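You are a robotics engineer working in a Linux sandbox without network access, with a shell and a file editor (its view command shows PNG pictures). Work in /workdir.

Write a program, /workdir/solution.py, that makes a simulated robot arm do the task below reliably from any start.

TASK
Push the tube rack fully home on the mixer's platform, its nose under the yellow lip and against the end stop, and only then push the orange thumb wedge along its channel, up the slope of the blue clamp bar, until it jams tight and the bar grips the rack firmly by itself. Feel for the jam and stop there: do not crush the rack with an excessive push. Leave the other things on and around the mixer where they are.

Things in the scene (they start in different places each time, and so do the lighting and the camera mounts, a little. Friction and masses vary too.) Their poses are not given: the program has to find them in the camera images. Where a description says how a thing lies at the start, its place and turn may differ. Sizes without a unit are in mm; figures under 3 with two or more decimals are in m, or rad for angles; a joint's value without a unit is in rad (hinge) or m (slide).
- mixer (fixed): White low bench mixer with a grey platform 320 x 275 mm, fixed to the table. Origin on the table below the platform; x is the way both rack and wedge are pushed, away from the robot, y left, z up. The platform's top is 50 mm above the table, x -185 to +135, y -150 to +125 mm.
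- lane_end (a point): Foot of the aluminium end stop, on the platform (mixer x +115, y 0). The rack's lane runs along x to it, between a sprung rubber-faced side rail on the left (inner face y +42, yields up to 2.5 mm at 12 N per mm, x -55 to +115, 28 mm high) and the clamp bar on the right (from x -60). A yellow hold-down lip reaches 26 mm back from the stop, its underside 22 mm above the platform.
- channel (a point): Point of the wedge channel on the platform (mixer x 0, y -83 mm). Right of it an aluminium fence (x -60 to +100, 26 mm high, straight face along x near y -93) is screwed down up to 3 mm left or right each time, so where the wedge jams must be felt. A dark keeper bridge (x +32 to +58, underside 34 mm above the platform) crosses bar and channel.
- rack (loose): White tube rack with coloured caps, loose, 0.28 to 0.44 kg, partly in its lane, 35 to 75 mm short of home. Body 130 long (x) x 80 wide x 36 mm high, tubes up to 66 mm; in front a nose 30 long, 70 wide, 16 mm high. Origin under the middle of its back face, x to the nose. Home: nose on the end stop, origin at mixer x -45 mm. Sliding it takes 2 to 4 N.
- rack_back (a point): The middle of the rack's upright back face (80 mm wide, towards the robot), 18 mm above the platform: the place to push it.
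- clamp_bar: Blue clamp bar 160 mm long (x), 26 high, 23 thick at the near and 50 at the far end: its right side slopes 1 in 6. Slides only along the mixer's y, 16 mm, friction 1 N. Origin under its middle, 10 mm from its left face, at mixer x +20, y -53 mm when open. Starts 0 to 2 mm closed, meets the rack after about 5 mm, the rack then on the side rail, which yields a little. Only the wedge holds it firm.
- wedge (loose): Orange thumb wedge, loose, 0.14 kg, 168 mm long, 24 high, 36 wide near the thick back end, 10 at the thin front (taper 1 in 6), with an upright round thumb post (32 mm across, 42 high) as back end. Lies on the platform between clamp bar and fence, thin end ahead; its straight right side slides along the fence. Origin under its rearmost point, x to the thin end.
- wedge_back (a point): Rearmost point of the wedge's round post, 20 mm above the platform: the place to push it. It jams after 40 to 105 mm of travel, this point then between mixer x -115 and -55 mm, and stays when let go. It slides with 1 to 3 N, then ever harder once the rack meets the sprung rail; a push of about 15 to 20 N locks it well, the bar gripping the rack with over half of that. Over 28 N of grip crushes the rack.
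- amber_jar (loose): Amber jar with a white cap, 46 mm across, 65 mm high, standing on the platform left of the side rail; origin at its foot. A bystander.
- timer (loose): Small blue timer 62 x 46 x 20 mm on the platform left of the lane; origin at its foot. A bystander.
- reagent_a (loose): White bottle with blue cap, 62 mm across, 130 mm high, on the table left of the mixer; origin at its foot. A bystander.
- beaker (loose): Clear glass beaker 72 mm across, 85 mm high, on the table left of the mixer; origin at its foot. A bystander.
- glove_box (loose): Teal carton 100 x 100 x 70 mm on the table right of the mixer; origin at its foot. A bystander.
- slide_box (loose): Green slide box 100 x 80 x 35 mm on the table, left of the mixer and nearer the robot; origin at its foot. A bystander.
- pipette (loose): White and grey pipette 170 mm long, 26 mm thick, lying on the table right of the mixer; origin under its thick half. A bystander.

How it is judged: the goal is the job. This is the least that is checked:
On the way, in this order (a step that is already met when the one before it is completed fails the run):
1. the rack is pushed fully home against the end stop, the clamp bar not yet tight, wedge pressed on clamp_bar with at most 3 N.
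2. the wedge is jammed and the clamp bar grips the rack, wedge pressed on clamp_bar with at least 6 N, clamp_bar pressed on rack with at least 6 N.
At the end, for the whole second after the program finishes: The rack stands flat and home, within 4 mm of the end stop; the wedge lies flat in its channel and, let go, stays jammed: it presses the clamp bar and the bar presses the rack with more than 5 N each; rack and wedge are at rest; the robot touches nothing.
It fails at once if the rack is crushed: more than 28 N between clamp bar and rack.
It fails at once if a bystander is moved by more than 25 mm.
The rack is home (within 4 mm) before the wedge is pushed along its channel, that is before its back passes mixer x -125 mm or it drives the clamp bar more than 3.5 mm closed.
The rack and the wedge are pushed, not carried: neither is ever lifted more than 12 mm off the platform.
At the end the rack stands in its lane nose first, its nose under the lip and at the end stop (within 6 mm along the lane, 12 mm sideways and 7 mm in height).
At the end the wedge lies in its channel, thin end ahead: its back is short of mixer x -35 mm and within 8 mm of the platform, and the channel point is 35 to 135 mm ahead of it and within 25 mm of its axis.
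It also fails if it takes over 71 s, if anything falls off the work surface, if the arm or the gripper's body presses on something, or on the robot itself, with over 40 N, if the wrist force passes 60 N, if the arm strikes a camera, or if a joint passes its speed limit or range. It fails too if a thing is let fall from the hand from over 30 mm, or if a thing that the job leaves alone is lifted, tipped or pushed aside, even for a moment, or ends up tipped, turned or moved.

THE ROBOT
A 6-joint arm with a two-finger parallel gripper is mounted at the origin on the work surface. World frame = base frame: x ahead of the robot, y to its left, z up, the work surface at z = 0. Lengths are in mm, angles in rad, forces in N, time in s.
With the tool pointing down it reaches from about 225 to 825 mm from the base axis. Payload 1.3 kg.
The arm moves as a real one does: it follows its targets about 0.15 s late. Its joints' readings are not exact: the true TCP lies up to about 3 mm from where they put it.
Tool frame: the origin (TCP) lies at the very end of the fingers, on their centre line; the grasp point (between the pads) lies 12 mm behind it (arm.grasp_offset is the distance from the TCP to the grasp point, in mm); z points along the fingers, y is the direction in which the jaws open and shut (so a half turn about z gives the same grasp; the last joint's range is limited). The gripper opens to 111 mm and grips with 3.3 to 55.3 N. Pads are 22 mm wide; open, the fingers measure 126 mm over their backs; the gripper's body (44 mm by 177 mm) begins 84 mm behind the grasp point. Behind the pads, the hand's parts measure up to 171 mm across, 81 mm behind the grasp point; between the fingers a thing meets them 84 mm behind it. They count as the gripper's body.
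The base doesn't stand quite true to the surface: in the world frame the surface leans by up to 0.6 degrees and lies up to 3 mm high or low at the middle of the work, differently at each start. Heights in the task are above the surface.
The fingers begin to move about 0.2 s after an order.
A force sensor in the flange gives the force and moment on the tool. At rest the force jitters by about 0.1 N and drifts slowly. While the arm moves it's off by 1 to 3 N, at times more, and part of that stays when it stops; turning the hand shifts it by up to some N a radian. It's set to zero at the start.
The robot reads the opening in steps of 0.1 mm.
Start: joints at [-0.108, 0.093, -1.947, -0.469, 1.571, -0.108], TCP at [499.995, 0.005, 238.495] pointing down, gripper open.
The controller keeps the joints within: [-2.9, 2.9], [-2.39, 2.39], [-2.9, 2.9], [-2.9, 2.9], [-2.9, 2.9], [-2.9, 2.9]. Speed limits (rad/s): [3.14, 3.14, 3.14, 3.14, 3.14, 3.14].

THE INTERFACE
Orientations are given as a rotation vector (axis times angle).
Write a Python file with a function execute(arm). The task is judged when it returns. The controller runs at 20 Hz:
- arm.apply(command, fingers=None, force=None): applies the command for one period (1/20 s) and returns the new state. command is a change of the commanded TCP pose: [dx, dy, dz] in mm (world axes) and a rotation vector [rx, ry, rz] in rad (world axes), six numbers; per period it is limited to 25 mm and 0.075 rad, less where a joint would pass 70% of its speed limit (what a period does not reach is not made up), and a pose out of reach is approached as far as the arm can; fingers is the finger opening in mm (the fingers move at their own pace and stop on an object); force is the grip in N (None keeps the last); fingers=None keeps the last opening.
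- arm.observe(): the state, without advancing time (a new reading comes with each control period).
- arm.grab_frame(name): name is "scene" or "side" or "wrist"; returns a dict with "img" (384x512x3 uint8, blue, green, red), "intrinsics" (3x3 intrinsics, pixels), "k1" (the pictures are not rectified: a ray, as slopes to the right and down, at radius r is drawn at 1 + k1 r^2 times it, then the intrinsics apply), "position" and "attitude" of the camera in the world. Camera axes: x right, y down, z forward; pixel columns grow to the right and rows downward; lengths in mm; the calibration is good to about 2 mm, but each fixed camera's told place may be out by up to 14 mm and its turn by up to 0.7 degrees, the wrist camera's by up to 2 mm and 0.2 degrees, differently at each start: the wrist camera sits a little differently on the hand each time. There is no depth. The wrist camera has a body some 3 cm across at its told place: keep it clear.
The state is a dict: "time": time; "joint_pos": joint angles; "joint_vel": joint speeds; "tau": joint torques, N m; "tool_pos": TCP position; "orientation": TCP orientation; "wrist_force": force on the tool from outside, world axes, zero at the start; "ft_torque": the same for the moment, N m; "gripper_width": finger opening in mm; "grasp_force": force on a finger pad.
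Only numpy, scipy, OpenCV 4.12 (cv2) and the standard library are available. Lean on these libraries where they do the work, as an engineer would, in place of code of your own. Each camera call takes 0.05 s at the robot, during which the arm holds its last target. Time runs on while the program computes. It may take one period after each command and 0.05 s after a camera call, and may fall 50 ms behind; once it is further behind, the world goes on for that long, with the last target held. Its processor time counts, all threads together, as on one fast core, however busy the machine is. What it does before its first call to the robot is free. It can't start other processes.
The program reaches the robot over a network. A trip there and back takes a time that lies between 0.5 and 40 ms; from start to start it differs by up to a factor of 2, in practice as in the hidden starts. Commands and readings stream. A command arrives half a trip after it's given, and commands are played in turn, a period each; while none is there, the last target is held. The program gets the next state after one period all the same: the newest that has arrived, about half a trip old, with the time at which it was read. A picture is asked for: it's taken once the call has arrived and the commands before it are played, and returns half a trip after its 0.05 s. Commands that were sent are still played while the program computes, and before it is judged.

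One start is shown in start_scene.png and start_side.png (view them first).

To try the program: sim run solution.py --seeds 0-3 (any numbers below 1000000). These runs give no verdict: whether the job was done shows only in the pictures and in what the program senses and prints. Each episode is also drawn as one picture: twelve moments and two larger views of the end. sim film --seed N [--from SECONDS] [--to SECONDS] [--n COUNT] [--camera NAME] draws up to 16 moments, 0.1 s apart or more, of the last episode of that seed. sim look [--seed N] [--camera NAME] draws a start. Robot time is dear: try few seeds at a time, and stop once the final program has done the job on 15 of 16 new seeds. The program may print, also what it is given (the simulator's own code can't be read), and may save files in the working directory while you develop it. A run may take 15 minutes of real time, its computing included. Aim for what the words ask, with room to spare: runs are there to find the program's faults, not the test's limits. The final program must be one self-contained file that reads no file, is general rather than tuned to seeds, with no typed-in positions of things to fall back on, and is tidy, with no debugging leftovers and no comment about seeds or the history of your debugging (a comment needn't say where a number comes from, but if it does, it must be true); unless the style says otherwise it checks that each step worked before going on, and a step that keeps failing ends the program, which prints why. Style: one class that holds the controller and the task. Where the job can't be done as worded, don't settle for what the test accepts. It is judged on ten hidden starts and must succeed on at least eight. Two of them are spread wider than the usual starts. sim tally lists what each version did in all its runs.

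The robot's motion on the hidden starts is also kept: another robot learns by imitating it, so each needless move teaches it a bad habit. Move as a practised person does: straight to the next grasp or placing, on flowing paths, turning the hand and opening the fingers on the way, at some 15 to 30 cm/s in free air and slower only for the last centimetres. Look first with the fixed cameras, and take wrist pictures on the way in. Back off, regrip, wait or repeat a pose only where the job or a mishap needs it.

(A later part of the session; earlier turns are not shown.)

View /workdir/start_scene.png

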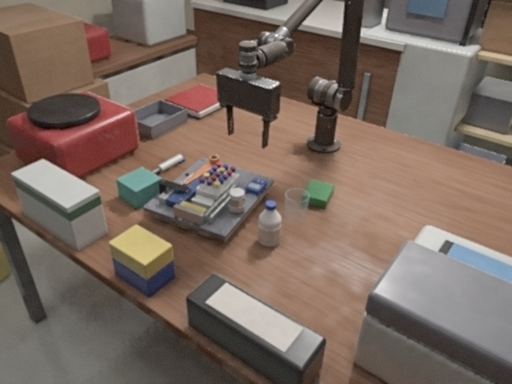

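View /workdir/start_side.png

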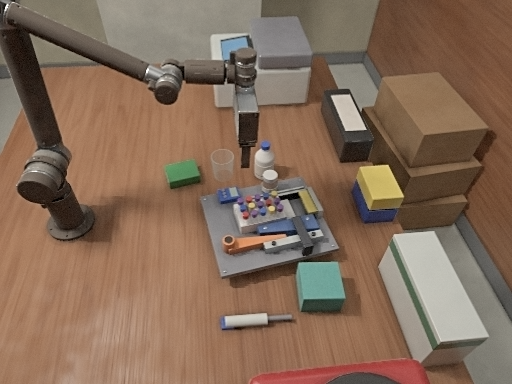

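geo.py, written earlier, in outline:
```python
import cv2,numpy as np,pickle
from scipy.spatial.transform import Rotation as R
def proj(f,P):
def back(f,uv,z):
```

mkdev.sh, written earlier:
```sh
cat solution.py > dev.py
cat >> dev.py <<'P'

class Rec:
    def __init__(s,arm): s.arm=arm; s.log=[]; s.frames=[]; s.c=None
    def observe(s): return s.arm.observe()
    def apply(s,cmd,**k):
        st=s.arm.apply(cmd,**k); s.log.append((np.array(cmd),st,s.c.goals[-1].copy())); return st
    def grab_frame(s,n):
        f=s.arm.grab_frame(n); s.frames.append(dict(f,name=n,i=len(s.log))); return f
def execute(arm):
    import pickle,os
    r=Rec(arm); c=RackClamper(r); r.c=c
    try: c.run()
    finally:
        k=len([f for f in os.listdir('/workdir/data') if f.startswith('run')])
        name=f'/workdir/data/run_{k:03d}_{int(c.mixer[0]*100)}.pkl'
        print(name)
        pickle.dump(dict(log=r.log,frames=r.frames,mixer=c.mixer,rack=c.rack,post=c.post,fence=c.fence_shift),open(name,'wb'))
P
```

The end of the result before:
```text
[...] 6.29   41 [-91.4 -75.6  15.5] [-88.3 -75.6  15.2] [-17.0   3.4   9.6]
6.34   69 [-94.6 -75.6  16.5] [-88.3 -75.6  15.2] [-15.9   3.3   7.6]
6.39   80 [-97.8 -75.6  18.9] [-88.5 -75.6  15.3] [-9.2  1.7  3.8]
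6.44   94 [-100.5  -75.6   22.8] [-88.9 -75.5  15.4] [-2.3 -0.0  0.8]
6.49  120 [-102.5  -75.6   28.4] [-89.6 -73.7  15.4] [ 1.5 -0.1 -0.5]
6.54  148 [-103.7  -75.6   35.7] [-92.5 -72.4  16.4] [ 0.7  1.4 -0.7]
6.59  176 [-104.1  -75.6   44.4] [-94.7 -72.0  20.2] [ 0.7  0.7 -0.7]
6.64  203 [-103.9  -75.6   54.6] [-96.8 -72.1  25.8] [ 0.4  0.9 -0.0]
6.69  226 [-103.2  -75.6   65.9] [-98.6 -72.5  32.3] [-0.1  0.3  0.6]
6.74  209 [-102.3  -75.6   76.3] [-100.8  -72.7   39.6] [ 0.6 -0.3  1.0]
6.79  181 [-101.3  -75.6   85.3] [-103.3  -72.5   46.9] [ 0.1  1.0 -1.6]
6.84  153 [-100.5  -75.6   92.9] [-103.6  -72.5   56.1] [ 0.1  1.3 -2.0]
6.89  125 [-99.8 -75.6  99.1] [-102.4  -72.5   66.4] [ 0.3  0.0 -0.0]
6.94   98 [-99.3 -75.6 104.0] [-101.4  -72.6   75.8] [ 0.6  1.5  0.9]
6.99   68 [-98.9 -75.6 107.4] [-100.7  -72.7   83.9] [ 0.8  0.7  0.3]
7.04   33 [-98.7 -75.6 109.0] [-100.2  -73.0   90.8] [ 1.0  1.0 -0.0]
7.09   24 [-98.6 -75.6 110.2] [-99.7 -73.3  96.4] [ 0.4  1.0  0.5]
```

```bash
cd /workdir; cat > grip.py <<'E'
import pickle,sys,glob,numpy as np,cv2,solution as S
from scipy.spatial.transform import Rotation as R
from scipy.ndimage import map_coordinates
import geo
ims=[]
for fn in sorted(glob.glob('data/run_*'))[int(sys.argv[1]):]:
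    d=pickle.load(open(fn,'rb'));W=[f for f in d['frames'] if f['name']=='wrist'];out=[]
    for f in (W[0],W[-1]):
        g=f['img'].astype(float).mean(2)
        ys=np.arange(36,72,.1);x,y=np.meshgrid(np.arange(-52,-36,.5),ys)
        uv=geo.proj(f,S.to_world(d['mixer'],np.stack([x,y,0*x+28],-1)))
        p=map_coordinates(g,[uv[...,1],uv[...,0]],order=3).mean(1);r=-np.gradient(p)
        def e(a,b):
            m=(ys>a)&(ys<b);i=np.where(m)[0][r[m].argmax()];w=np.maximum(r[i-15:i+16]-.4*r[i],0);return (w@ys[i-15:i+16])/w.sum()
        o=e(61,69);out.append((o,o-e(o-17,o-10)))
        ims.append(geo.rect(f,d['mixer'],28,4,(-75,0),(20,80)))
    F=np.array([s['wrist_force'] for c,s,g in d['log']])@S.turn(d['mixer'][3]);T=np.array([S.to_local(d['mixer'],s['tool_pos']) for c,s,g in d['log']])
    k=np.where(T[:,1]<-50,-F[:,0],0)[30:].argmax()+30
    print(fn[9:12],np.round(out,2).ravel(),'grip~%.1f'%(12*(out[0][1]-out[1][1])),'F',F[k].round(1),'tip',T[k].round(1),'minz %.1f'%T[:,2].min())
ims=ims[:12]
cv2.imwrite('m.png',np.vstack([np.hstack(ims[0::2]),np.hstack(ims[1::2])]))
E
python3 grip.py 0
```

View /workdir/m.png

```text
000 [64.6  13.42 63.27 11.24] grip~26.2 F [-15.4  -2.3   8.6] tip [-114.3  -69.3   11.1] minz 10.8
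001 [65.21 13.5  63.46 11.32] grip~26.1 F [-17.6   3.3  10. ] tip [-99.4 -75.6  15.2] minz 12.6
002 [65.44 14.12 64.42 11.69] grip~29.2 F [-17.9   1.3  11.1] tip [-111.8  -73.9   14.1] minz 13.6
```

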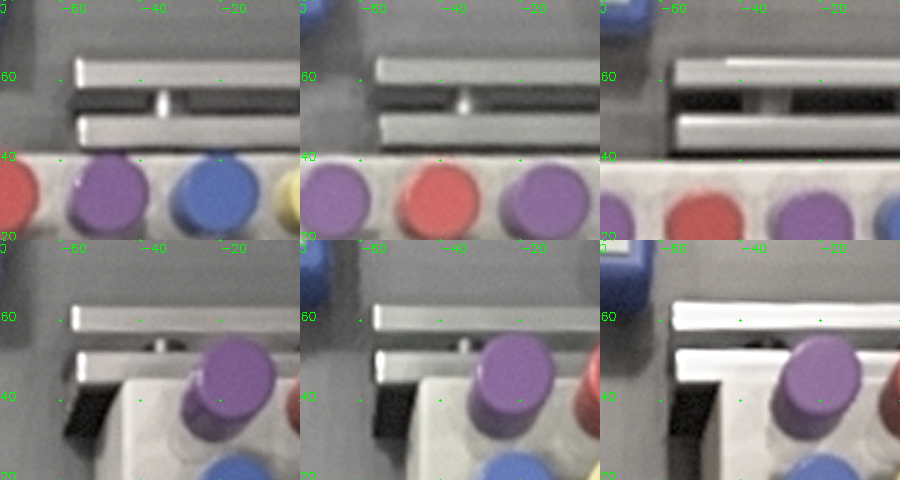

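```bash
cd /workdir; cp mkdev.sh mkdev2.sh; python3 - <<'E'
m=open('mkdev2.sh').read().replace("    try: c.run()\n","""    try:
        c.run()
        f=[f for f in r.frames if f['name']=='wrist'][0]
        p=to_local(c.mixer,r.log[f['i']][1]['tool_pos'])+TIP
        c.curve([p+[0,0,8]])
        for _ in range(6): c.step(c.target)
        c.look('wrist')
""")
open('mkdev2.sh','w').write(m)
E
sh mkdev2.sh; sim run dev.py --seeds 3-4; python3 grip.py 3
```

View /workdir/m.png

```text
seed 3: ran (10.22 s, 0.43 s of it while the program computed)
  peaks (forces smoothed over 0.04 s; joint_speed as a share of its limit): {'wrist_N': 20.71, 'joint_speed': 0.35}
  printed:
    coarse [ 558. -132.   50.   -0.] 0.48489243
    fine 0.49615502 [ 5.46968e+02 -1.28959e+02  5.05470e+01  4.90000e-02] -0.4743849925283326 208
    parts [-98.   0.] 0.878211259841919 [-149.  -73.] 0.6712276935577393
    seat -45.82541458276874 11.420662058394297 3.6083
    jam -93.2936583842225 17.217685045984418 slack -96.8746676071454 snug -93.15369004483 6.7083
    end [-48.   0.] 0.8264305591583252 [-94. -75.] 0.7052740454673767
    Done: the rack is home and the wedge is jammed.
    /workdir/data/run_003_54696.pkl
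seed 4: ran (9.9 s, 0.21 s of it while the program computed)
  peaks (forces smoothed over 0.04 s; joint_speed as a share of its limit): {'wrist_N': 19.6, 'joint_speed': 0.32}
  printed:
    coarse [ 6.12e+02 -4.20e+01  5.00e+01 -2.40e-01] 0.49925774
    fine 0.5016233 [ 6.25545e+02 -3.36870e+01  5.29520e+01 -2.32000e-01] -0.35640669229252 196
    parts [-89.   1.] 0.7842895984649658 [-143.  -74.] 0.844714879989624
    seat -45.07726738582393 10.814783436385767 2.9417
    jam -85.9583090486325 17.145754651646467 slack -93.55937453375668 snug -93.86155984624489 6.3417
    end [-45.   2.] 0.8659449815750122 [-87. -76.] 0.7561026215553284
    Done: the rack is home and the wedge is jammed.
    /workdir/data/run_004_62554.pkl
seed 3 drawn, picture: /workdir/pics/film_6_3.png
seed 4 drawn, picture: /workdir/pics/film_6_4.png
2 run
003 [65.14 13.79 64.95 13.22] grip~6.9 F [-18.1   4.9  10.4] tip [-104.1  -76.2   13.9] minz 13.0
004 [65.3  13.88 65.24 12.39] grip~17.8 F [-18.4  -1.5   9.3] tip [-96.7 -75.6  14.8] minz 12.9
```

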